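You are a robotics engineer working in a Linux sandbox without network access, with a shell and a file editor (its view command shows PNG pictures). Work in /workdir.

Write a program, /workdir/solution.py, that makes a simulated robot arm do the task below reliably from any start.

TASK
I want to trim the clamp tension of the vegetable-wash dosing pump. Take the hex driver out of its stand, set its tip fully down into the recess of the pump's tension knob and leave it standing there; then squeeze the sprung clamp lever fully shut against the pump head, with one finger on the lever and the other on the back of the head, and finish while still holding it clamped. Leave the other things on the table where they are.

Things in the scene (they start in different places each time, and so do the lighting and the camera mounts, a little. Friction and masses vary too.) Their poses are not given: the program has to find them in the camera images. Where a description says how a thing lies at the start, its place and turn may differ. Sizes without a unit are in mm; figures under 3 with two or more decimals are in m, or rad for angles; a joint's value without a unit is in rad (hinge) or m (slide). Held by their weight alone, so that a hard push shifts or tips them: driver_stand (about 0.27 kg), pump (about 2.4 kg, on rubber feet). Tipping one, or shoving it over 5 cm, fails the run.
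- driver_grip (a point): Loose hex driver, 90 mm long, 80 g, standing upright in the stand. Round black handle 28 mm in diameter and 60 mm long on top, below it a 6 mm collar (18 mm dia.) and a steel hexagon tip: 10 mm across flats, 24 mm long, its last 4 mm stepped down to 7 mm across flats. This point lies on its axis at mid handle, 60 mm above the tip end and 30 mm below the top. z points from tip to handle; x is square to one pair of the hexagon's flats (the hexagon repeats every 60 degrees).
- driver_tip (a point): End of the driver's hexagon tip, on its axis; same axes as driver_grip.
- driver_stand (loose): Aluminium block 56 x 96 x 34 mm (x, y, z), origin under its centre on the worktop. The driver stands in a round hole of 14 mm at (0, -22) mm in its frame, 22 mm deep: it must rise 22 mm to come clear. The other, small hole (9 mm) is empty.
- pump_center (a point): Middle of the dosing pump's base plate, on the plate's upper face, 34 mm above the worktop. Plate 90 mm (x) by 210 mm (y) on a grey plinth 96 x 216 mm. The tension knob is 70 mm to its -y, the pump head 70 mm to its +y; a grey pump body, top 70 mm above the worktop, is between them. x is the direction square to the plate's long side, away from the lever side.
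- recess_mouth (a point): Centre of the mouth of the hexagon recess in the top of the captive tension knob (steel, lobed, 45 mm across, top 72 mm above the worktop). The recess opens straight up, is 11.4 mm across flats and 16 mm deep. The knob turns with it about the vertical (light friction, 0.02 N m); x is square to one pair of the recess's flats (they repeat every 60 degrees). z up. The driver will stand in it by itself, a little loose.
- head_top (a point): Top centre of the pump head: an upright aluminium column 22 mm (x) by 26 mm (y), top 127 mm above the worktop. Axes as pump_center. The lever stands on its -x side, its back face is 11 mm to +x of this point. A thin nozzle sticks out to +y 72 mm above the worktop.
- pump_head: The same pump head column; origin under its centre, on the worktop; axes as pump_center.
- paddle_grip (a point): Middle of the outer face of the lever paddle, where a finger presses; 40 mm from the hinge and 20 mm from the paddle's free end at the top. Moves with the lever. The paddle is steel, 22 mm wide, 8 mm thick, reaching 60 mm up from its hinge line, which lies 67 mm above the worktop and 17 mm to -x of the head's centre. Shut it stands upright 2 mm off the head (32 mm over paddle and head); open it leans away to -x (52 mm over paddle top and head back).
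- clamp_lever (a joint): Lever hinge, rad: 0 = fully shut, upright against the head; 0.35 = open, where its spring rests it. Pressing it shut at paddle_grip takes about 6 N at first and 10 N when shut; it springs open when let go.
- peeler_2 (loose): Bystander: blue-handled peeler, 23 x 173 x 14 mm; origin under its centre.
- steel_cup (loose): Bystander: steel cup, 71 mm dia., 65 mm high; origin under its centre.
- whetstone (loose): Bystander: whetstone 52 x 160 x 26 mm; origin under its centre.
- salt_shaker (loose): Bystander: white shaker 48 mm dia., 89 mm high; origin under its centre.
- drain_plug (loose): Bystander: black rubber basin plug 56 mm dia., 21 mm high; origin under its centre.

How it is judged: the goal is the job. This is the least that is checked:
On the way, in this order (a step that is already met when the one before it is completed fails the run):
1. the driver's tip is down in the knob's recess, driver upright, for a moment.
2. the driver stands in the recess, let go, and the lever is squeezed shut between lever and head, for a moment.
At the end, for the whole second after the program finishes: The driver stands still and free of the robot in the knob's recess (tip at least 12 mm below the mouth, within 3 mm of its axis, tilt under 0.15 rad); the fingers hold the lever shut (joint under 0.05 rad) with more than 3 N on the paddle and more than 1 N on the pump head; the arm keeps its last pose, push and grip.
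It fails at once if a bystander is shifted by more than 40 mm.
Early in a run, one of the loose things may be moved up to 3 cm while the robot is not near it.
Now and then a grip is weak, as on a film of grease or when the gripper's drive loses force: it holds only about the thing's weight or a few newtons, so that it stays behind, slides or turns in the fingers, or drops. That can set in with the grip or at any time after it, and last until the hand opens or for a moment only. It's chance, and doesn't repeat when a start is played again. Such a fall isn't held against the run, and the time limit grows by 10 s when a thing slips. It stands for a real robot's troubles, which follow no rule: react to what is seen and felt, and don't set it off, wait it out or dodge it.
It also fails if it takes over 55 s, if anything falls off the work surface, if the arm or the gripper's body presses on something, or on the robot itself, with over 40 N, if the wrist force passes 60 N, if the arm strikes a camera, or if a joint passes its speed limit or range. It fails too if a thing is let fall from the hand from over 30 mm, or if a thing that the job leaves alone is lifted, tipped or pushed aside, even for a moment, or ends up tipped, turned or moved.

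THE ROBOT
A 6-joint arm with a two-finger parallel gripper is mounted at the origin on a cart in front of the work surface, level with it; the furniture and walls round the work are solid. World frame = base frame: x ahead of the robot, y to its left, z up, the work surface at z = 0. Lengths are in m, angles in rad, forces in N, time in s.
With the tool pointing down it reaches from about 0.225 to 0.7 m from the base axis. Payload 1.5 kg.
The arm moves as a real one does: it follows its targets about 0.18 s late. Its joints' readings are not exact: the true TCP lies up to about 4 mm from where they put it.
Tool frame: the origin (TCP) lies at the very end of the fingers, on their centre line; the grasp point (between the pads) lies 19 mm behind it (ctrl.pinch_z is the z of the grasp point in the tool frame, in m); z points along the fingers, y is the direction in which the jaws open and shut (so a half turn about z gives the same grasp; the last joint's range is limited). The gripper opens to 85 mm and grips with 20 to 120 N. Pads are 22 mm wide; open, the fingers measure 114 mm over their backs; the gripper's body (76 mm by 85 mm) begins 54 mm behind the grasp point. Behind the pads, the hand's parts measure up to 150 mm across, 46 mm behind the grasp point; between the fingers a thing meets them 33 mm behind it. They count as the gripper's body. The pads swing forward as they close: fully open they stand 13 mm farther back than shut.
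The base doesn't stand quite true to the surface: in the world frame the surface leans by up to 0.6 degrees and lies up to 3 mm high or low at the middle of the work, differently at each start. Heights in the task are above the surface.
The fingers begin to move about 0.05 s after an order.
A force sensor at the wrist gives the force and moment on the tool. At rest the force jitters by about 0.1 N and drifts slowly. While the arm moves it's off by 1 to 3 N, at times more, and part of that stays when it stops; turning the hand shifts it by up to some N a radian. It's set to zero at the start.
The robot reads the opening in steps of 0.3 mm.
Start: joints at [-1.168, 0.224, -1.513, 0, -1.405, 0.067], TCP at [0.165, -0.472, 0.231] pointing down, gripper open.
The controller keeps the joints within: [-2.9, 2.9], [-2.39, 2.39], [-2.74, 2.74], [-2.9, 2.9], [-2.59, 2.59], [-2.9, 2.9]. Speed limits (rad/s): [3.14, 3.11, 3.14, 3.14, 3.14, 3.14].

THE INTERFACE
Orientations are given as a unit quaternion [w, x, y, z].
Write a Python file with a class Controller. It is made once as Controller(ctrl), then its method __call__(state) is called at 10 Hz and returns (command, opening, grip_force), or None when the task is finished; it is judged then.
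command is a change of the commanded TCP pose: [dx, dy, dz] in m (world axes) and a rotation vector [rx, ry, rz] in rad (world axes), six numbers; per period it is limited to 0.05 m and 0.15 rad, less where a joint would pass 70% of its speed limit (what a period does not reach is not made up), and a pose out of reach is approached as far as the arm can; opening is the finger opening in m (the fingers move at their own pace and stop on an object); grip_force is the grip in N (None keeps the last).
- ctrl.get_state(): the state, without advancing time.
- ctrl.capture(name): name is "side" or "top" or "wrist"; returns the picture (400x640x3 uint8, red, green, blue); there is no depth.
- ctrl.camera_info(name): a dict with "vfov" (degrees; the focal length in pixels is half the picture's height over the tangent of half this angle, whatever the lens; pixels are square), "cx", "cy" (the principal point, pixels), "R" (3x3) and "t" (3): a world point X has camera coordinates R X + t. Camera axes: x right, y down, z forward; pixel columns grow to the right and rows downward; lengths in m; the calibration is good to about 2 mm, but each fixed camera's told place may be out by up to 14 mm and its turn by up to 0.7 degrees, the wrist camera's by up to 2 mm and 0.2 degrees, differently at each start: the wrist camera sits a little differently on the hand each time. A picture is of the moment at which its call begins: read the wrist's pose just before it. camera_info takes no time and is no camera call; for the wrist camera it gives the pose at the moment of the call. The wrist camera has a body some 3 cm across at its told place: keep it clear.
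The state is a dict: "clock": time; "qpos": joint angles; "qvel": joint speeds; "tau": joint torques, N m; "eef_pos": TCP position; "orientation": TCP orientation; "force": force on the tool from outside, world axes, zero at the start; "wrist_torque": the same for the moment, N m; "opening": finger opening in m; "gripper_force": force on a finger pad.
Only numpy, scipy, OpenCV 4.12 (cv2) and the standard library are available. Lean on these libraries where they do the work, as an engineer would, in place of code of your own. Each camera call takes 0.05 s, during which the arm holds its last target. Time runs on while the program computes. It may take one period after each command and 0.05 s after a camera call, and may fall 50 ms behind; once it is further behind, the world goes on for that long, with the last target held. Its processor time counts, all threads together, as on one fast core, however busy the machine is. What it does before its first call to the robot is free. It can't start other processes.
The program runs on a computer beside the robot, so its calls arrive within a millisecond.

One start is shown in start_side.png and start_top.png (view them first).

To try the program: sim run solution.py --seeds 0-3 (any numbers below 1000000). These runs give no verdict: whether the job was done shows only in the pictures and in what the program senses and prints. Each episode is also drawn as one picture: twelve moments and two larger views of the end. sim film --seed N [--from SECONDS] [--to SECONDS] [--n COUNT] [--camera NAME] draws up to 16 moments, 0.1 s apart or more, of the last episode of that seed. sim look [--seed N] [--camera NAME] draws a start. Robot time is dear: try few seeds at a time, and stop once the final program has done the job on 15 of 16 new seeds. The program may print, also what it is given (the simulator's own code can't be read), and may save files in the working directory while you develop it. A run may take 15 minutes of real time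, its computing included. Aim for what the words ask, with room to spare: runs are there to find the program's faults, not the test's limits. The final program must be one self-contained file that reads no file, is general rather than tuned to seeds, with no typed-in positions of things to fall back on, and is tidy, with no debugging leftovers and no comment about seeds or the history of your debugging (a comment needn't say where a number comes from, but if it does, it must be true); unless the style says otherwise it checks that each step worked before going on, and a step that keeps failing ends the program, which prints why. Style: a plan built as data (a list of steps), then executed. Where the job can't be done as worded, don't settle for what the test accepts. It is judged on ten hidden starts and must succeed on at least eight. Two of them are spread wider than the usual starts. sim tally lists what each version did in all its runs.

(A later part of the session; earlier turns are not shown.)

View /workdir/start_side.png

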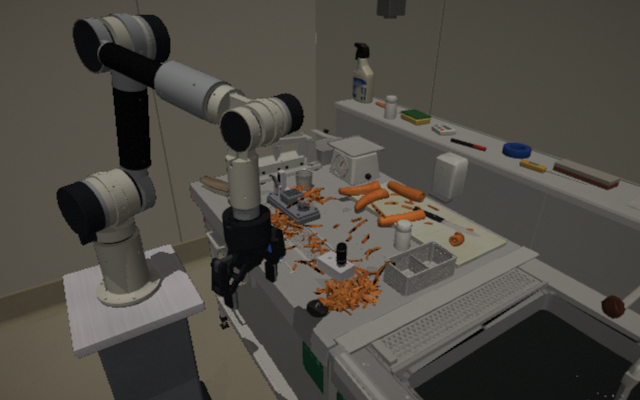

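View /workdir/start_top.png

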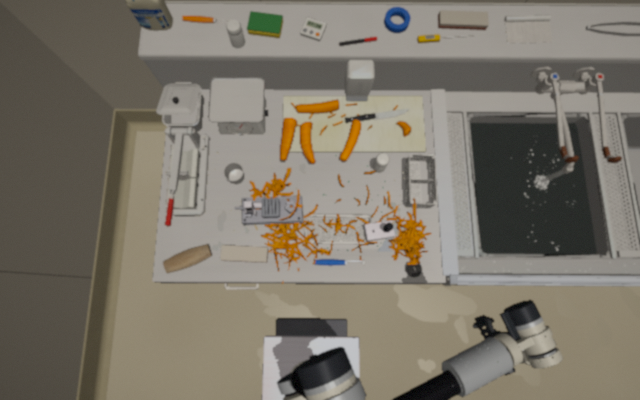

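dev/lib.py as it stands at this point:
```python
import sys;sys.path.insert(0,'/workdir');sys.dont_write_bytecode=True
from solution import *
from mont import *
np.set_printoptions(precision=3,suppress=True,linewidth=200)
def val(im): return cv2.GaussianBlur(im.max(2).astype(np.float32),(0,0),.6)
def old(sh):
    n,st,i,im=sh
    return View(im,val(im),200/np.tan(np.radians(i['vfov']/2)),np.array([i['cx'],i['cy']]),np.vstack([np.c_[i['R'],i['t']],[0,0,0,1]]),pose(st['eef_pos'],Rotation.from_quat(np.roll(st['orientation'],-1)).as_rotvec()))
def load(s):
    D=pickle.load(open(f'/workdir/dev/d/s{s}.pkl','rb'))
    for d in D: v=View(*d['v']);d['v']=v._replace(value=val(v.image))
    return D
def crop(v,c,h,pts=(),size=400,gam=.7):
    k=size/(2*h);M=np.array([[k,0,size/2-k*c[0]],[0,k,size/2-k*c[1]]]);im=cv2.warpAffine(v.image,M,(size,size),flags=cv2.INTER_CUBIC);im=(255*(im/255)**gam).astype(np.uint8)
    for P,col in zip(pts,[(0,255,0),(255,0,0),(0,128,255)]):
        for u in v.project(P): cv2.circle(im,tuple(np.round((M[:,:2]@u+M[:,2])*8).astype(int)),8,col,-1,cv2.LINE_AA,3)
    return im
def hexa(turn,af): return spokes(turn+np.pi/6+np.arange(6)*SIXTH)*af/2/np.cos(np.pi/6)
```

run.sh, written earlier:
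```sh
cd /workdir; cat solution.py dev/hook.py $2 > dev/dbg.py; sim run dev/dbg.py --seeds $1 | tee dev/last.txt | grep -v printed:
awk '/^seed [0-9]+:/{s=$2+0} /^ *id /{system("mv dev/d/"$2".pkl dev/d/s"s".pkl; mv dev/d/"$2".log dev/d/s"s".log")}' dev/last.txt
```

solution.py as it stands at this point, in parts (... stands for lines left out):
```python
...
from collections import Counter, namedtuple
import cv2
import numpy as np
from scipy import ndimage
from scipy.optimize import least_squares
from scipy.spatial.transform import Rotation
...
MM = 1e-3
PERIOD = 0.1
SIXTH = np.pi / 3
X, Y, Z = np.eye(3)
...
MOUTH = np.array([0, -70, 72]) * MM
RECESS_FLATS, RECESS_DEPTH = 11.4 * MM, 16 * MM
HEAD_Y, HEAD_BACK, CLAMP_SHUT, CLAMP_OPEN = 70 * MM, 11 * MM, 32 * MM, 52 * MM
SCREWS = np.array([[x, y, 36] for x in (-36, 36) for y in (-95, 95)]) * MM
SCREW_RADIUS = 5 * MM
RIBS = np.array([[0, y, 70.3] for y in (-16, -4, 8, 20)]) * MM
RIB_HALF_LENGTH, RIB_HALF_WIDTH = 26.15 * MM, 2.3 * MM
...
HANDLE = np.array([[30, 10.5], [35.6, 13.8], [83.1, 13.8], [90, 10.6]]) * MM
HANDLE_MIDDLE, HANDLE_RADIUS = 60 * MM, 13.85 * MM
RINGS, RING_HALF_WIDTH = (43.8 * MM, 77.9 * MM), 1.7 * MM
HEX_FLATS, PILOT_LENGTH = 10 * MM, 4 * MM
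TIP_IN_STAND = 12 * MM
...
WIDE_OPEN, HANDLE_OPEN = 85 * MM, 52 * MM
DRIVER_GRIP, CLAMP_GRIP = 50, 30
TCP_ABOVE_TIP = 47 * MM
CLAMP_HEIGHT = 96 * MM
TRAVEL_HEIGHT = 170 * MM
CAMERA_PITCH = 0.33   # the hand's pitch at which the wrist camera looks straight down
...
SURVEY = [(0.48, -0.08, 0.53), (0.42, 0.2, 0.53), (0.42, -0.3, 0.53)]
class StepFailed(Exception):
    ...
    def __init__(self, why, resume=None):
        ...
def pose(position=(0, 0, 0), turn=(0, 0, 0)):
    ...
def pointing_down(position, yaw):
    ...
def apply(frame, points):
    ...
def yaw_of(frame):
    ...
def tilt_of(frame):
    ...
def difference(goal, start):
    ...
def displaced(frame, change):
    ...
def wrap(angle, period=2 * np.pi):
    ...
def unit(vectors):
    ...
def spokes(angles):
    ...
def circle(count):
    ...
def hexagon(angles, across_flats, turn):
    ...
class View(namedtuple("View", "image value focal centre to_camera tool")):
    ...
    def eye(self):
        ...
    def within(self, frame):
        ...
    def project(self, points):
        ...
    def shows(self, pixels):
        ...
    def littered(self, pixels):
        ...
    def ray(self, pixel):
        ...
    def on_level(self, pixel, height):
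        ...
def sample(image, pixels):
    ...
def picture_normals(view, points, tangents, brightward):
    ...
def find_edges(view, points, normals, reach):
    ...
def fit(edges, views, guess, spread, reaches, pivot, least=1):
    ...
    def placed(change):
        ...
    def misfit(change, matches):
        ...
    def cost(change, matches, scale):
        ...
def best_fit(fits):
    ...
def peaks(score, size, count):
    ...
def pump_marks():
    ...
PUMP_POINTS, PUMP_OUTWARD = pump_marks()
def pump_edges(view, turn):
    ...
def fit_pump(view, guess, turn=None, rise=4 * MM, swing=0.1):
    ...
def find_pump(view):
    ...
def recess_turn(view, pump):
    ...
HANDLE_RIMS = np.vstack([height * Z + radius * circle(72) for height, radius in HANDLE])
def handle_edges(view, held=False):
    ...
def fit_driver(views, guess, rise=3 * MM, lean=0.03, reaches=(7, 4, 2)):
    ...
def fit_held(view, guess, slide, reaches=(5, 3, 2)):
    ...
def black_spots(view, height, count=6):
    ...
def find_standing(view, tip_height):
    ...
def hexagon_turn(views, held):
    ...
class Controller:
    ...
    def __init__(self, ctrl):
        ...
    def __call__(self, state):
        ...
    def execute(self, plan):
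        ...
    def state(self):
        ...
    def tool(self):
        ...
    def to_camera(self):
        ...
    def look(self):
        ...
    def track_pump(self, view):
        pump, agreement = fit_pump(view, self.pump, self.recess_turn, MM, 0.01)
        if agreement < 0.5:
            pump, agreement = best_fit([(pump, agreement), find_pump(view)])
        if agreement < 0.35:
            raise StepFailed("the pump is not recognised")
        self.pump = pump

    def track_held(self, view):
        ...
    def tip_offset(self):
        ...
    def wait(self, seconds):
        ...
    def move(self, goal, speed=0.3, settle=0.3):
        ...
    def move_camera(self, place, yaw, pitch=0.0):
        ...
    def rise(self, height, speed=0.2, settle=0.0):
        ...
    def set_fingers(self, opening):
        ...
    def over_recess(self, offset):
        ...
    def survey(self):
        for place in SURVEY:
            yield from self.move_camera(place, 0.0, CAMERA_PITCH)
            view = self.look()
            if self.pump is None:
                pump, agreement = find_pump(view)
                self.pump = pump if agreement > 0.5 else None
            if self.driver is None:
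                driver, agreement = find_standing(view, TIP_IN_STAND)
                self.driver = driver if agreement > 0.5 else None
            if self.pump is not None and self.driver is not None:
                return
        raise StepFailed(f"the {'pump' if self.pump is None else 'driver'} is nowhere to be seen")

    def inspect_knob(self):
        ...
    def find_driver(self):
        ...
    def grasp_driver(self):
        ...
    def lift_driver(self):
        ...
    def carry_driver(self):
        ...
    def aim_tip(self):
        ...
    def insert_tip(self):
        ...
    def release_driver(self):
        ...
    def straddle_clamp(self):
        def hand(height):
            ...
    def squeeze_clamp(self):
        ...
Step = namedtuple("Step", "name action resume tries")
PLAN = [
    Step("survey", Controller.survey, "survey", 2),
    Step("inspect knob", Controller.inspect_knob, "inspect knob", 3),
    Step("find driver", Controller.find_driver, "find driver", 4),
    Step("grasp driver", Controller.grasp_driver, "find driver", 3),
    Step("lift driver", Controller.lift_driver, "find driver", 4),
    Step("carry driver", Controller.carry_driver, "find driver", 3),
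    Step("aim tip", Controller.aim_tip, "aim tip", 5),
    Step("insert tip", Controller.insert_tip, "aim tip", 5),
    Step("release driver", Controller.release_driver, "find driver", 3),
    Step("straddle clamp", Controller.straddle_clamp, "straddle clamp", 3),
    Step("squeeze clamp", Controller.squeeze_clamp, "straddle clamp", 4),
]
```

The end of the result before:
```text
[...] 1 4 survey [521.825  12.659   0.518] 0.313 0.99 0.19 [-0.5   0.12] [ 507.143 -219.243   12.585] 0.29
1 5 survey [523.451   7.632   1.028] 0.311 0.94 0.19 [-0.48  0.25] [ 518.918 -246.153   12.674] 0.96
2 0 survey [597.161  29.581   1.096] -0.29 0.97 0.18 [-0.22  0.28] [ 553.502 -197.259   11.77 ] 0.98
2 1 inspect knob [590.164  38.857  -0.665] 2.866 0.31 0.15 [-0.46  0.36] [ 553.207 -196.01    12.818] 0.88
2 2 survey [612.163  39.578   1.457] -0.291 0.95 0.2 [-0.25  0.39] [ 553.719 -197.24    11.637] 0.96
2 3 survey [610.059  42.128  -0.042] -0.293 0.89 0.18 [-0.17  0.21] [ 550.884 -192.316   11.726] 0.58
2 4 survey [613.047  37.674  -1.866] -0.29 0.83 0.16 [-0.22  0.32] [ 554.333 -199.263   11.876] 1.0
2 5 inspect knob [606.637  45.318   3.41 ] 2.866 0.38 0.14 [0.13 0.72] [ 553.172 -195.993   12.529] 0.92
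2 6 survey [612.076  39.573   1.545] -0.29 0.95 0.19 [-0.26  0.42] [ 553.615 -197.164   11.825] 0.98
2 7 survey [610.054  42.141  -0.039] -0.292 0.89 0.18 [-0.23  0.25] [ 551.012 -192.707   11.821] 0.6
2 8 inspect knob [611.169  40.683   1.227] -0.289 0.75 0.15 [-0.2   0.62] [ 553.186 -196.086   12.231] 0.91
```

```bash
cd /workdir; sed -i 's/if agreement < 0.5:\(.*\)/if agreement < 0.6:/; s/agreement < 0.35/agreement < 0.5/; s/agreement > 0.5/agreement > 0.6/' solution.py; bash dev/run.sh 0-2; grep -v '^  \.' dev/d/s0.log
```

```text
seed 0: ran (25.81 s, 0.61 s of it while the program computed)
  peaks (forces smoothed over 0.04 s; joint_speed as a share of its limit): {'wrist_N': 15.28, 'joint_speed': 0.47}
    id 673561
      13.2 aim tip [ 0.11 -0.13  3.04] [-2.02 -0.37 -0.6 ] turns [ 1.02 12.  ]
      16.0 insert tip [  0.28  -0.14 -15.  ] [-3.69 -0.09  5.74] turns [ 1.02 12.  ]
      stands [  0.61  -0.02 -14.51] 0.011
      clamp 0.03124 32.5 [-10.99   1.5   10.43] [-5.35 73.38 95.25]
    24.5 s: the driver stands in the knob and the lever is held shut.
seed 1: ran (26.16 s, 0.56 s of it while the program computed)
  peaks (forces smoothed over 0.04 s; joint_speed as a share of its limit): {'wrist_N': 12.67, 'joint_speed': 0.47}
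    id 829026
      13.2 aim tip [ 0.33 -0.26  3.17] [ 0.19  3.38 -0.5 ] turns [-28.15  18.  ]
      16.2 insert tip [  0.51  -0.41 -15.13] [-1.87  3.91  8.7 ] turns [-28.15  18.  ]
      stands [  0.54  -0.59 -14.7 ] 0.003
      clamp 0.03124 31.5 [-7.67 -2.09  9.69] [-5.06 69.7  95.99]
    24.9 s: the driver stands in the knob and the lever is held shut.
seed 2: ran (11.19 s, 0.99 s of it while the program computed)
  peaks (forces smoothed over 0.04 s; joint_speed as a share of its limit): {'wrist_N': 1.59, 'joint_speed': 0.32}
    id 738149
    3.9 s: 'inspect knob' failed: the pump is not where it was seen
    6.9 s: 'inspect knob' failed: the pump is not where it was seen
    9.9 s: 'inspect knob' failed: the pump is not where it was seen
    Giving up: 'inspect knob' failed 3 times.
seed 0 drawn, picture: /workdir/pics/film_10_0.png
seed 1 drawn, picture: /workdir/pics/film_10_1.png
seed 2 drawn, picture: /workdir/pics/film_10_2.png
3 run
0.00 == survey
     find_pump v0 [627.18 -40.73   4.82] z[-0. -0.  1.] yaw -0.340 ag 0.85 (0.22s)
     find_standing v0 [ 473.66 -305.61   12.77] z[-0.   -0.02  1.  ] yaw -0.000 ag 1.00 (0.05s)
2.41 == inspect knob
     find_pump v1 [626.84 -40.59   5.34] z[-0.   -0.01  1.  ] yaw -0.340 ag 0.86 (0.17s)
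     recess_turn v1 [0.02 0.53] (0.00s)
3.91 == find driver
     find_standing v2 [ 473.79 -307.78   16.25] z[-0.  0.  1.] yaw 0.000 ag 1.00 (0.06s)
     fit_driver v3 [ 473.85 -306.94   16.26] z[-0.   -0.01  1.  ] yaw -0.000 ag 0.91 (0.01s)
6.46 == grasp driver
7.86 == lift driver
     fit_held v5 [-0.9   1.07 48.64] z[-0.    0.01 -1.  ] yaw 0.001 ag 0.95 (0.01s)
9.06 == carry driver
     hexagon_turn v5 0.209 (0.01s)
10.46 == aim tip
     fit_held v6 [-0.79 -0.48 48.32] z[ 0.    0.01 -1.  ] yaw 0.001 ag 0.95 (0.00s)
     fit_pump v6 [625.13 -42.14   5.25] z[-0. -0.  1.] yaw -0.339 ag 0.27 (0.01s)
     find_pump v6 [629.9  -55.79   4.44] z[-0.   -0.01  1.  ] yaw -0.340 ag 0.81 (0.15s)
     fit_held v7 [-0.8  -0.51 48.5 ] z[-0.    0.01 -1.  ] yaw 0.001 ag 0.95 (0.01s)
     fit_pump v7 [629.92 -55.91   4.52] z[-0. -0.  1.] yaw -0.341 ag 0.77 (0.01s)
     fit_held v8 [-0.8  -0.54 48.48] z[-0.    0.01 -1.  ] yaw 0.001 ag 0.96 (0.00s)
     fit_pump v8 [629.92 -55.92   4.7 ] z[-0.   -0.01  1.  ] yaw -0.340 ag 0.73 (0.01s)
13.16 == insert tip
     fit_held v9 [-0.93 -0.55 48.46] z[ 0.    0.01 -1.  ] yaw 0.001 ag 0.95 (0.00s)
16.01 == release driver
     fit_pump v10 [629.99 -55.76   4.42] z[-0.   -0.01  1.  ] yaw -0.339 ag 0.73 (0.01s)
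     fit_driver v10 [ 607.12 -122.22   61.45] z[-0.01 -0.01  1.  ] yaw -0.532 ag 0.90 (0.01s)
17.56 == straddle clamp
     fit_pump v11 [630.34 -55.17   4.51] z[-0. -0.  1.] yaw -0.341 ag 0.79 (0.01s)
21.21 == squeeze clamp
```

View /workdir/pics/film_10_0.png

```bash
cd /workdir/dev; grep -v '^  \.' d/s2.log; sed -n '/== insert/,$p' d/s0.log; python3 -c "
from lib import *
mont([load(s)[i]['v'].image for s,i in [(0,4),(0,5),(0,8),(0,11),(2,1),(2,3)]],'../m1.png')"
```

View /workdir/m1.png

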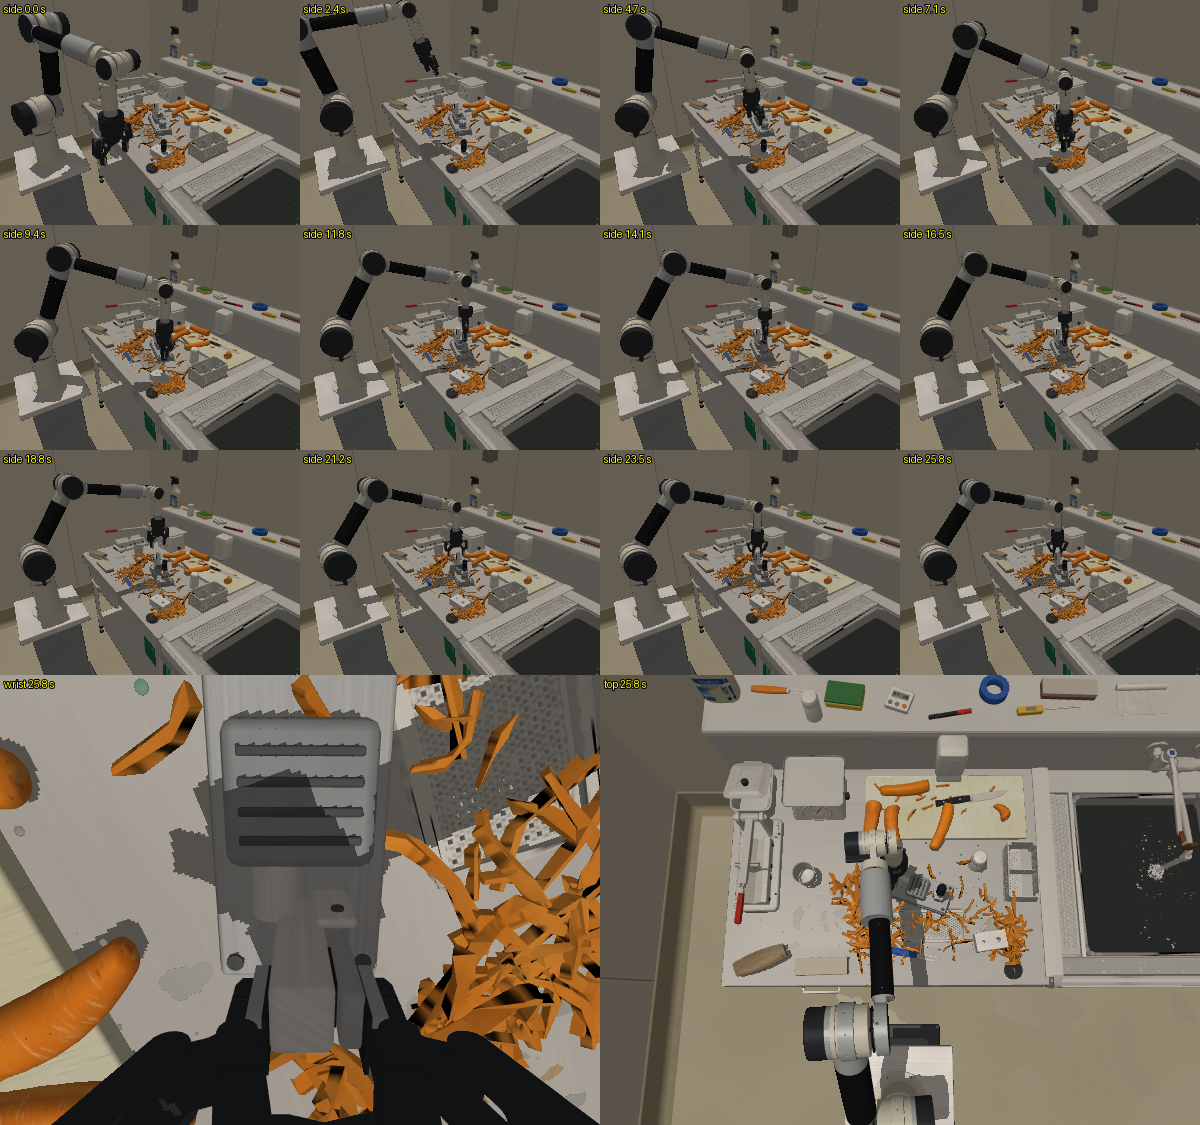

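```text
0.00 == survey
     find_pump v0 [597.16  29.58   1.1 ] z[-0. -0.  1.] yaw -0.290 ag 0.97 (0.22s)
     find_standing v0 [ 553.5  -197.26   11.77] z[-0. -0.  1.] yaw -0.000 ag 0.98 (0.06s)
2.38 == inspect knob
     find_pump v1 [613.    39.55   3.78] z[ 0. -0.  1.] yaw -0.271 ag 0.38 (0.16s)
FAILED the pump is not where it was seen
3.88 == survey
     find_pump v2 [612.07  39.6    1.56] z[-0. -0.  1.] yaw -0.290 ag 0.96 (0.19s)
5.40 == inspect knob
     find_pump v3 [613.15  26.    -2.34] z[-0. -0.  1.] yaw -0.296 ag 0.37 (0.16s)
FAILED the pump is not where it was seen
6.89 == survey
     find_pump v4 [612.1   39.64   1.54] z[-0. -0.  1.] yaw -0.290 ag 0.97 (0.18s)
8.41 == inspect knob
     find_pump v5 [613.12  26.1   -2.59] z[-0. -0.  1.] yaw -0.297 ag 0.37 (0.13s)
FAILED the pump is not where it was seen
13.16 == insert tip
  . 13.26 p[ 606.88 -122.81  127.68] e[ 0.15 -0.35  1.24] F[-2.1  -0.29 -0.7 ] M[-0.01  0.07 -0.  ] o26.7 g49.2
  . 13.36 p[ 606.91 -122.75  127.5 ] e[ 0.17 -0.29  1.66] F[-2.09 -0.36 -0.77] M[-0.01  0.07 -0.01] o26.7 g49.2
  . 13.46 p[ 606.9  -122.73  127.01] e[ 0.16 -0.26  1.77] F[-2.28 -0.1  -0.27] M[-0.01  0.07  0.02] o26.7 g49.2
  . 13.56 p[ 606.79 -122.71  126.08] e[ 0.05 -0.25  1.44] F[-2.38 -0.21 -0.79] M[0.02 0.07 0.01] o26.7 g49.2
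  . 13.66 p[ 606.76 -122.71  125.45] e[ 0.03 -0.24  1.41] F[-2.19 -0.48 -0.74] M[0.   0.07 0.  ] o26.7 g49.2
  . 13.76 p[ 606.8  -122.71  124.94] e[ 0.06 -0.24  1.51] F[-2.12 -0.39 -0.67] M[-0.01  0.07  0.  ] o26.7 g49.2
  . 13.86 p[ 606.81 -122.71  124.39] e[ 0.07 -0.24  1.56] F[-2.43 -0.29 -0.7 ] M[-0.    0.06 -0.  ] o26.7 g49.2
  . 13.96 p[ 606.81 -122.71  123.8 ] e[ 0.07 -0.24  1.57] F[-2.77 -0.36 -0.28] M[0.01 0.07 0.01] o26.7 g49.2
  . 14.06 p[ 606.81 -122.71  123.21] e[ 0.07 -0.24  1.58] F[-2.22  0.11 -0.55] M[0.01 0.08 0.  ] o26.7 g49.2
  . 14.16 p[ 606.81 -122.71  122.61] e[ 0.07 -0.24  1.58] F[-2.23  0.06 -0.64] M[0.   0.06 0.01] o26.7 g49.2
  . 14.26 p[ 606.81 -122.71  122.02] e[ 0.08 -0.24  1.59] F[-2.2  -0.41 -0.9 ] M[0.   0.08 0.01] o26.7 g49.2
  . 14.36 p[ 606.81 -122.71  121.42] e[ 0.08 -0.24  1.59] F[-2.27 -0.38 -0.75] M[0.02 0.08 0.02] o26.7 g49.2
  . 14.46 p[ 606.81 -122.71  120.82] e[ 0.08 -0.24  1.59] F[-2.17 -0.4  -0.75] M[-0.    0.06  0.02] o26.7 g49.2
  . 14.56 p[ 606.81 -122.7   120.22] e[ 0.08 -0.24  1.59] F[-2.11 -0.42 -0.65] M[0.01 0.07 0.02] o26.7 g49.2
  . 14.66 p[ 606.81 -122.71  119.62] e[ 0.08 -0.24  1.59] F[-2.45 -0.41 -0.79] M[-0.    0.08  0.01] o26.7 g49.2
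  . 14.76 p[ 606.83 -122.71  118.99] e[ 0.09 -0.24  2.16] F[-2.26 -0.29 -0.59] M[-0.    0.07  0.02] o26.7 g49.2
  . 14.86 p[ 606.84 -122.7   118.1 ] e[ 0.1  -0.24  2.46] F[-2.49 -0.49 -1.  ] M[-0.01  0.07  0.01] o26.7 g49.2
  . 14.96 p[ 606.82 -122.7   116.99] e[ 0.08 -0.23  2.55] F[-2.38 -0.38 -0.43] M[0.01 0.07 0.  ] o26.7 g49.2
  . 15.06 p[ 606.81 -122.7   115.81] e[ 0.07 -0.23  2.58] F[-2.36 -0.13 -0.37] M[0.   0.08 0.  ] o26.7 g49.2
  . 15.16 p[ 606.81 -122.7   114.62] e[ 0.07 -0.23  2.59] F[-2.66 -0.01 -0.74] M[0.01 0.08 0.01] o26.7 g49.2
  . 15.26 p[ 606.79 -122.69  113.47] e[ 0.06 -0.23  2.04] F[-2.3  -0.35 -0.83] M[0.01 0.06 0.02] o26.7 g49.2
  . 15.36 p[ 606.78 -122.69  112.56] e[ 0.05 -0.23  1.73] F[-2.05 -0.54 -0.92] M[0.   0.06 0.02] o26.7 g49.2
  . 15.46 p[ 606.79 -122.94  111.92] e[ 0.05 -0.47  1.69] F[-2.03 -0.04 -0.48] M[-0.    0.07  0.01] o26.7 g49.2
  . 15.56 p[ 606.8  -122.94  111.3 ] e[ 0.07 -0.47  1.67] F[-2.27 -0.67 -0.68] M[0.   0.07 0.01] o26.7 g49.2
  . 15.66 p[ 606.8  -122.93  110.68] e[ 0.06 -0.46  1.65] F[-1.7  -0.53 -0.95] M[0.   0.08 0.01] o26.7 g49.2
  . 15.76 p[ 606.8  -122.93  110.07] e[ 0.07 -0.46  1.64] F[-1.69 -0.27 -0.7 ] M[0.   0.07 0.01] o26.7 g49.2
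  . 15.86 p[ 606.87 -122.95  109.76] e[ 0.13 -0.49  1.93] F[-2.73 -0.25  2.62] M[-0.01  0.22  0.02] o26.7 g49.4
  . 15.96 p[ 607.06 -122.99  109.71] e[ 0.32 -0.52  1.88] F[-3.26 -0.06  4.45] M[0.   0.34 0.01] o26.7 g49.7
     fit_held v9 [-0.93 -0.55 48.46] z[ 0.    0.01 -1.  ] yaw 0.001 ag 0.95 (0.00s)
16.01 == release driver
  . 16.11 p[ 607.25 -123.    109.17] e[ 0.51 -0.53  1.34] F[-1.92 -0.23  0.67] M[0.   0.05 0.02] o32.7 g0.0
  . 16.21 p[ 606.66 -122.91  108.02] e[-0.08 -0.44  0.19] F[-2.12 -0.57 -0.14] M[ 0.01  0.06 -0.  ] o47.4 g0.0
  . 16.31 p[ 606.62 -122.91  107.92] e[-0.11 -0.44  0.09] F[-2.18 -0.43  0.2 ] M[-0.01  0.07  0.01] o52.0 g0.0
  . 16.41 p[ 606.62 -122.91  107.92] e[-0.12 -0.44  0.09] F[-2.26 -0.34  0.2 ] M[0.01 0.08 0.01] o52.0 g0.0
  . 16.51 p[ 606.62 -122.9   107.92] e[-0.12 -0.44 -4.39] F[-2.21 -0.26  0.12] M[0.01 0.08 0.02] o52.0 g0.0
  . 16.61 p[ 606.36 -122.87  107.93] e[ -0.38  -0.4  -16.62] F[-1.55 -0.49  0.08] M[0.01 0.04 0.01] o52.0 g0.0
  . 16.71 p[ 603.62 -122.5   112.06] e[ -3.12  -0.03 -29.21] F[-3.03  0.63 -1.14] M[-0.01  0.07  0.02] o52.0 g0.0
  . 16.81 p[ 605.13 -122.73  127.14] e[ -1.6   -0.26 -30.84] F[-1.53  0.09  0.93] M[-0.    0.08  0.01] o52.0 g0.0
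  . 16.91 p[ 606.78 -122.99  145.28] e[  0.05  -0.52 -24.94] F[-1.22 -0.45 -0.13] M[0.01 0.07 0.02] o52.0 g0.0
  . 17.01 p[ 607.39 -123.09  160.17] e[  0.66  -0.63 -14.53] F[-1.77 -1.42  0.9 ] M[0.01 0.05 0.01] o52.0 g0.0
  . 17.11 p[ 607.39 -123.1   169.15] e[ 0.65 -0.64 -5.55] F[-2.13  0.11  2.03] M[-0.    0.06  0.01] o57.9 g0.0
  . 17.21 p[ 607.02 -123.05  172.77] e[ 0.28 -0.58 -1.93] F[-2.07 -0.53 -0.18] M[-0.01  0.07  0.02] o72.1 g0.0
  . 17.31 p[ 606.66 -123.    173.88] e[-0.08 -0.54 -0.82] F[-2.51 -0.34 -0.01] M[-0.01  0.08  0.01] o84.3 g0.0
  . 17.41 p[ 606.59 -122.99  174.43] e[-0.14 -0.53 -0.27] F[-2.17 -0.38 -0.32] M[-0.01  0.07  0.02] o84.9 g0.0
  . 17.51 p[ 606.63 -123.    174.8 ] e[-0.11 -0.53  0.1 ] F[-2.2  -0.44 -0.35] M[-0.02  0.08 -0.01] o84.9 g0.0
     fit_pump v10 [629.99 -55.76   4.42] z[-0.   -0.01  1.  ] yaw -0.339 ag 0.73 (0.01s)
     fit_driver v10 [ 607.12 -122.22   61.45] z[-0.01 -0.01  1.  ] yaw -0.532 ag 0.90 (0.01s)
17.56 == straddle clamp
  . 17.66 p[ 606.71 -123.01  175.12] e[-0.34 -1.85  0.41] F[-2.37 -0.24 -0.2 ] M[0.01 0.08 0.01] o79.5 g0.0
  . 17.76 p[ 606.93 -122.08  175.2 ] e[-1.02 -4.82  0.5 ] F[-2.75 -0.52 -0.56] M[-0.01  0.07  0.01] o76.1 g0.0
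  . 17.86 p[ 607.6  -119.33  175.44] e[-1.83 -8.38  0.73] F[-1.76  0.2  -0.32] M[-0.02  0.06  0.01] o76.1 g0.0
  . 17.96 p[ 608.77 -114.72  175.94] e[ -2.65 -12.27   1.21] F[-3.09  1.58  1.44] M[-0.    0.07  0.01] o76.1 g0.0
  . 18.06 p[ 610.49 -107.95  176.76] e[ -3.35 -15.85   2.03] F[-2.47 -0.23 -0.09] M[-0.02  0.06  0.01] o76.1 g0.0
  . 18.16 p[612.75 -99.17 178.03] e[ -3.86 -18.89   3.28] F[-2.35 -0.97 -1.36] M[-0.01  0.06  0.01] o76.1 g0.0
  . 18.26 p[615.49 -88.68 179.81] e[ -4.13 -21.22   5.04] F[-1.66 -0.63 -0.49] M[ 0.01  0.04 -0.01] o76.1 g0.0
  . 18.36 p[618.44 -76.86 180.63] e[ -4.29 -22.73   5.85] F[-0.43 -0.25  2.62] M[ 0.01  0.02 -0.01] o76.1 g0.0
  . 18.46 p[621.39 -64.15 180.58] e[ -4.46 -23.36   5.78] F[-1.22 -0.41 -0.1 ] M[ 0.01 -0.01  0.01] o76.1 g0.0
  . 18.56 p[624.44 -51.07 180.55] e[ -4.41 -23.1    5.74] F[-2.25  0.38  2.87] M[ 0.03 -0.   -0.01] o76.1 g0.0
  . 18.66 p[627.48 -38.12 180.59] e[ -4.15 -21.96   5.76] F[ 1.08 -0.14 -0.78] M[ 0.01 -0.01  0.  ] o76.1 g0.0
  . 18.76 p[630.35 -25.77 180.62] e[ -3.7  -19.97   5.77] F[ 0.99 -0.54  1.57] M[ 0.01 -0.02  0.  ] o76.1 g0.0
  . 18.86 p[632.94 -14.52 180.63] e[ -3.09 -17.22   5.78] F[ 1.35  2.13 -0.74] M[-0.01 -0.04  0.  ] o76.1 g0.0
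  . 18.96 p[635.17  -4.79 180.63] e[ -2.35 -13.8    5.77] F[1.58 0.82 0.03] M[-0.01 -0.06 -0.01] o76.1 g0.0
  . 19.06 p[636.95   3.04 180.61] e[-1.48 -9.86  5.75] F[ 1.12 -1.03  0.28] M[-0.   -0.06  0.  ] o76.1 g0.0
  . 19.16 p[638.22   8.66 180.58] e[-0.52 -5.55  5.72] F[ 0.58 -1.08  0.64] M[-0.01 -0.05  0.02] o76.1 g0.0
  . 19.26 p[638.95  11.95 180.56] e[ 0.21 -2.26  5.69] F[ 0.67 -0.83 -0.08] M[-0.01 -0.04 -0.01] o76.1 g0.0
  . 19.36 p[639.18  13.31 179.68] e[ 0.44 -0.91  4.81] F[ 1.57 -1.31 -0.88] M[-0.02 -0.05 -0.  ] o76.1 g0.0
  . 19.46 p[639.01  13.66 177.89] e[ 0.27 -0.56  3.02] F[ 1.47 -0.84 -0.15] M[-0.01 -0.06  0.02] o76.1 g0.0
  . 19.56 p[638.87  13.74 176.64] e[ 0.14 -0.48  1.77] F[ 2.04 -1.16 -0.05] M[-0.03 -0.07  0.  ] o76.1 g0.0
     fit_pump v11 [630.34 -55.17   4.51] z[-0. -0.  1.] yaw -0.341 ag 0.79 (0.01s)
  . 19.71 p[638.82  13.82 175.86] e[ 0.08 -0.41  2.07] F[ 1.77 -0.98  0.24] M[-0.03 -0.07  0.  ] o76.1 g0.0
  . 19.81 p[638.77  13.88 175.44] e[-0.   -0.41  4.81] F[ 1.94 -0.99  0.05] M[-0.01 -0.07  0.01] o76.1 g0.0
  . 19.91 p[638.7   13.95 174.66] e[-0.11 -0.43  9.11] F[ 1.26 -1.2   0.16] M[-0.04 -0.03  0.  ] o76.1 g0.0
  . 20.01 p[640.26  14.15 171.93] e[ 1.41 -0.34 13.07] F[ 2.15 -0.85  0.11] M[-0.03 -0.09  0.  ] o76.1 g0.0
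  . 20.11 p[639.7   14.22 165.16] e[ 0.78 -0.41 14.21] F[ 2.77 -2.12  0.04] M[-0.02 -0.06  0.01] o76.1 g0.0
  . 20.21 p[639.26  14.31 157.26] e[ 0.28 -0.47 14.97] F[ 1.09 -1.08  0.78] M[-0.01 -0.07 -0.01] o76.1 g0.0
  . 20.31 p[639.2   14.44 148.96] e[ 0.15 -0.49 15.61] F[ 2.19 -0.24 -0.39] M[-0.01 -0.06  0.01] o76.1 g0.0
  . 20.41 p[639.19  14.58 140.28] e[ 0.07 -0.5  15.59] F[ 1.89 -0.45  0.15] M[-0.03 -0.07  0.  ] o76.1 g0.0
  . 20.51 p[639.19  14.73 131.55] e[ 0.01 -0.49 14.77] F[ 0.93 -1.37 -0.2 ] M[-0.02 -0.07  0.01] o76.1 g0.0
  . 20.61 p[639.2   14.87 123.28] e[-0.03 -0.46 13.19] F[ 2.78 -0.83 -0.58] M[-0.04 -0.07  0.01] o76.1 g0.0
  . 20.71 p[639.22  14.99 115.94] e[-0.05 -0.43 10.92] F[ 2.14 -1.27 -1.15] M[-0.02 -0.08  0.02] o76.1 g0.0
  . 20.81 p[639.24  15.09 109.92] e[-0.05 -0.38  8.07] F[ 1.17 -1.29  0.05] M[-0.02 -0.06  0.01] o76.1 g0.0
  . 20.91 p[639.26  15.16 105.57] e[-0.04 -0.33  4.8 ] F[ 1.86 -1.29 -0.66] M[-0.03 -0.06 -0.  ] o76.1 g0.0
  . 21.01 p[639.3   15.21 103.08] e[-0.01 -0.28  2.31] F[ 1.46 -0.79 -0.13] M[-0.02 -0.08  0.01] o76.1 g0.0
  . 21.11 p[639.38  15.24 102.07] e[ 0.08 -0.25  1.3 ] F[ 2.28 -0.92  0.3 ] M[-0.03 -0.07  0.01] o76.1 g0.0
  . 21.21 p[639.46  15.25 101.75] e[ 0.16 -0.24  0.98] F[ 1.88 -1.07  0.21] M[-0.02 -0.06  0.01] o76.1 g0.0
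21.21 == squeeze clamp
  . 21.31 p[639.47  15.26 101.6 ] e[ 0.17 -0.23  0.83] F[ 1.73 -0.91 -0.08] M[-0.03 -0.05  0.  ] o70.1 g0.0
  . 21.41 p[639.43  15.25 101.48] e[ 0.13 -0.24  0.71] F[ 1.73 -0.59  0.21] M[-0.02 -0.06  0.01] o56.8 g0.0
  . 21.51 p[639.41  15.25 101.41] e[ 0.11 -0.24  0.64] F[ 1.77 -0.77  0.08] M[-0.03 -0.06  0.  ] o55.9 g0.0
  . 21.61 p[639.4   15.25 101.39] e[ 0.1  -0.25  0.61] F[ 1.83 -0.78  0.06] M[-0.01 -0.08 -0.  ] o55.9 g0.0
  . 21.71 p[639.31  15.5  101.52] e[-0.65  0.24  0.74] F[-6.17  0.54 10.64] M[0.25 1.64 0.07] o52.0 g4.6
  . 21.81 p[639.24  15.59 101.35] e[-1.38  0.57  0.57] F[-6.19  0.19  8.07] M[0.19 1.51 0.05] o52.0 g4.1
  . 21.91 p[639.07  15.62 100.82] e[-2.21  0.83  0.04] F[-7.31  1.25 11.26] M[0.4  1.77 0.03] o52.3 g4.8
  . 22.01 p[638.73  15.59  99.62] e[-3.21  1.03 -1.16] F[-3.09  1.62  5.93] M[ 0.37  0.92 -0.01] o52.5 g2.7
  . 22.11 p[638.74  15.52  98.2 ] e[-3.86  1.2  -2.59] F[-0.43 -0.9   2.23] M[0.03 0.38 0.02] o53.1 g1.1
  . 22.21 p[639.63  15.52  98.5 ] e[-3.63  1.43 -2.28] F[-5.15 -3.02  2.41] M[-0.33  1.17  0.13] o53.1 g3.1
  . 22.31 p[639.96  15.56  98.84] e[-3.96  1.7  -1.94] F[-7.33 -2.26  7.22] M[-0.24  1.65  0.12] o51.7 g4.1
  . 22.41 p[640.82  15.6   99.18] e[-3.76  1.98 -1.6 ] F[-7.22 -2.91  6.54] M[-0.33  1.57  0.13] o50.8 g3.9
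  . 22.51 p[641.52  15.69  99.37] e[-3.72  2.31 -1.42] F[-7.31 -1.52  8.31] M[-0.09  1.61  0.08] o49.4 g4.2
  . 22.61 p[642.39  15.76  99.56] e[-3.51  2.61 -1.23] F[-7.6  -1.62  8.37] M[-0.07  1.57  0.07] o48.0 g4.1
  . 22.71 p[643.15  15.85  99.58] e[-3.41  2.93 -1.21] F[-6.49 -0.74  8.24] M[0.04 1.53 0.05] o46.6 g4.1
  . 22.81 p[643.91  15.9   99.69] e[-3.31  3.22 -1.1 ] F[-6.7  -0.98  7.9 ] M[0.01 1.49 0.04] o45.2 g4.0
  . 22.91 p[644.61  15.97  99.63] e[-3.27  3.51 -1.16] F[-6.57 -0.43  8.45] M[0.05 1.45 0.05] o43.7 g3.9
  . 23.01 p[645.29  16.    99.68] e[-3.25  3.78 -1.12] F[-6.8  -0.84  7.91] M[-0.01  1.44  0.04] o42.3 g3.9
  . 23.11 p[645.95  16.06  99.6 ] e[-3.24  4.07 -1.19] F[-6.54 -0.92  7.86] M[-0.01  1.42  0.05] o41.2 g3.8
  . 23.21 p[646.61  16.09  99.62] e[-3.25  4.34 -1.18] F[-6.58 -1.15  7.62] M[-0.07  1.41  0.04] o40.0 g3.8
  . 23.31 p[647.39  15.92  99.66] e[-3.12  4.4  -1.14] F[-6.42 -0.28  8.13] M[0.09 1.38 0.02] o38.9 g3.8
  . 23.41 p[648.16  15.75  99.77] e[-3.02  4.47 -1.02] F[-5.93 -0.24  8.08] M[0.11 1.35 0.  ] o37.2 g3.8
  . 23.51 p[648.88  15.57  99.83] e[-2.95  4.53 -0.97] F[-5.93  0.5   7.85] M[0.14 1.34 0.01] o35.5 g3.8
  . 23.61 p[649.43  15.47 100.05] e[-2.41  4.42 -0.75] F[-5.34 -0.33  6.56] M[ 0.05  1.26 -0.19] o31.2 g33.2
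  . 23.71 p[649.5   15.46 100.05] e[-2.34  4.41 -0.75] F[-8.74  0.59 10.6 ] M[ 0.18  1.66 -0.19] o31.2 g32.7
  . 23.81 p[649.52  15.46 100.05] e[-2.32  4.41 -0.75] F[-8.89  0.6  10.56] M[ 0.18  1.7  -0.2 ] o31.2 g32.6
  . 23.91 p[649.52  15.46 100.05] e[-2.32  4.41 -0.75] F[-8.93  0.46 10.62] M[ 0.19  1.7  -0.2 ] o31.2 g32.6
  . 24.01 p[649.52  15.46 100.05] e[-2.31  4.41 -0.75] F[-9.23  0.5  10.71] M[ 0.17  1.72 -0.2 ] o31.2 g32.5
  . 24.11 p[649.52  15.46 100.05] e[-2.31  4.41 -0.75] F[-9.07  0.6  10.69] M[ 0.18  1.71 -0.2 ] o31.2 g32.5
  . 24.21 p[649.53  15.45 100.05] e[-2.31  4.41 -0.75] F[-9.12  0.55 10.56] M[ 0.18  1.72 -0.19] o31.2 g32.5
  . 24.31 p[649.53  15.45 100.05] e[-2.31  4.41 -0.75] F[-9.18  0.51 10.56] M[ 0.2   1.72 -0.2 ] o31.2 g32.5
  . 24.41 p[649.53  15.46 100.05] e[-2.31  4.41 -0.75] F[-9.16  0.63 10.63] M[ 0.19  1.72 -0.19] o31.2 g32.5
  . 24.51 p[649.53  15.46 100.06] e[-2.31  4.41 -0.74] F[-9.11  0.43 10.65] M[ 0.17  1.71 -0.21] o31.2 g32.5
```

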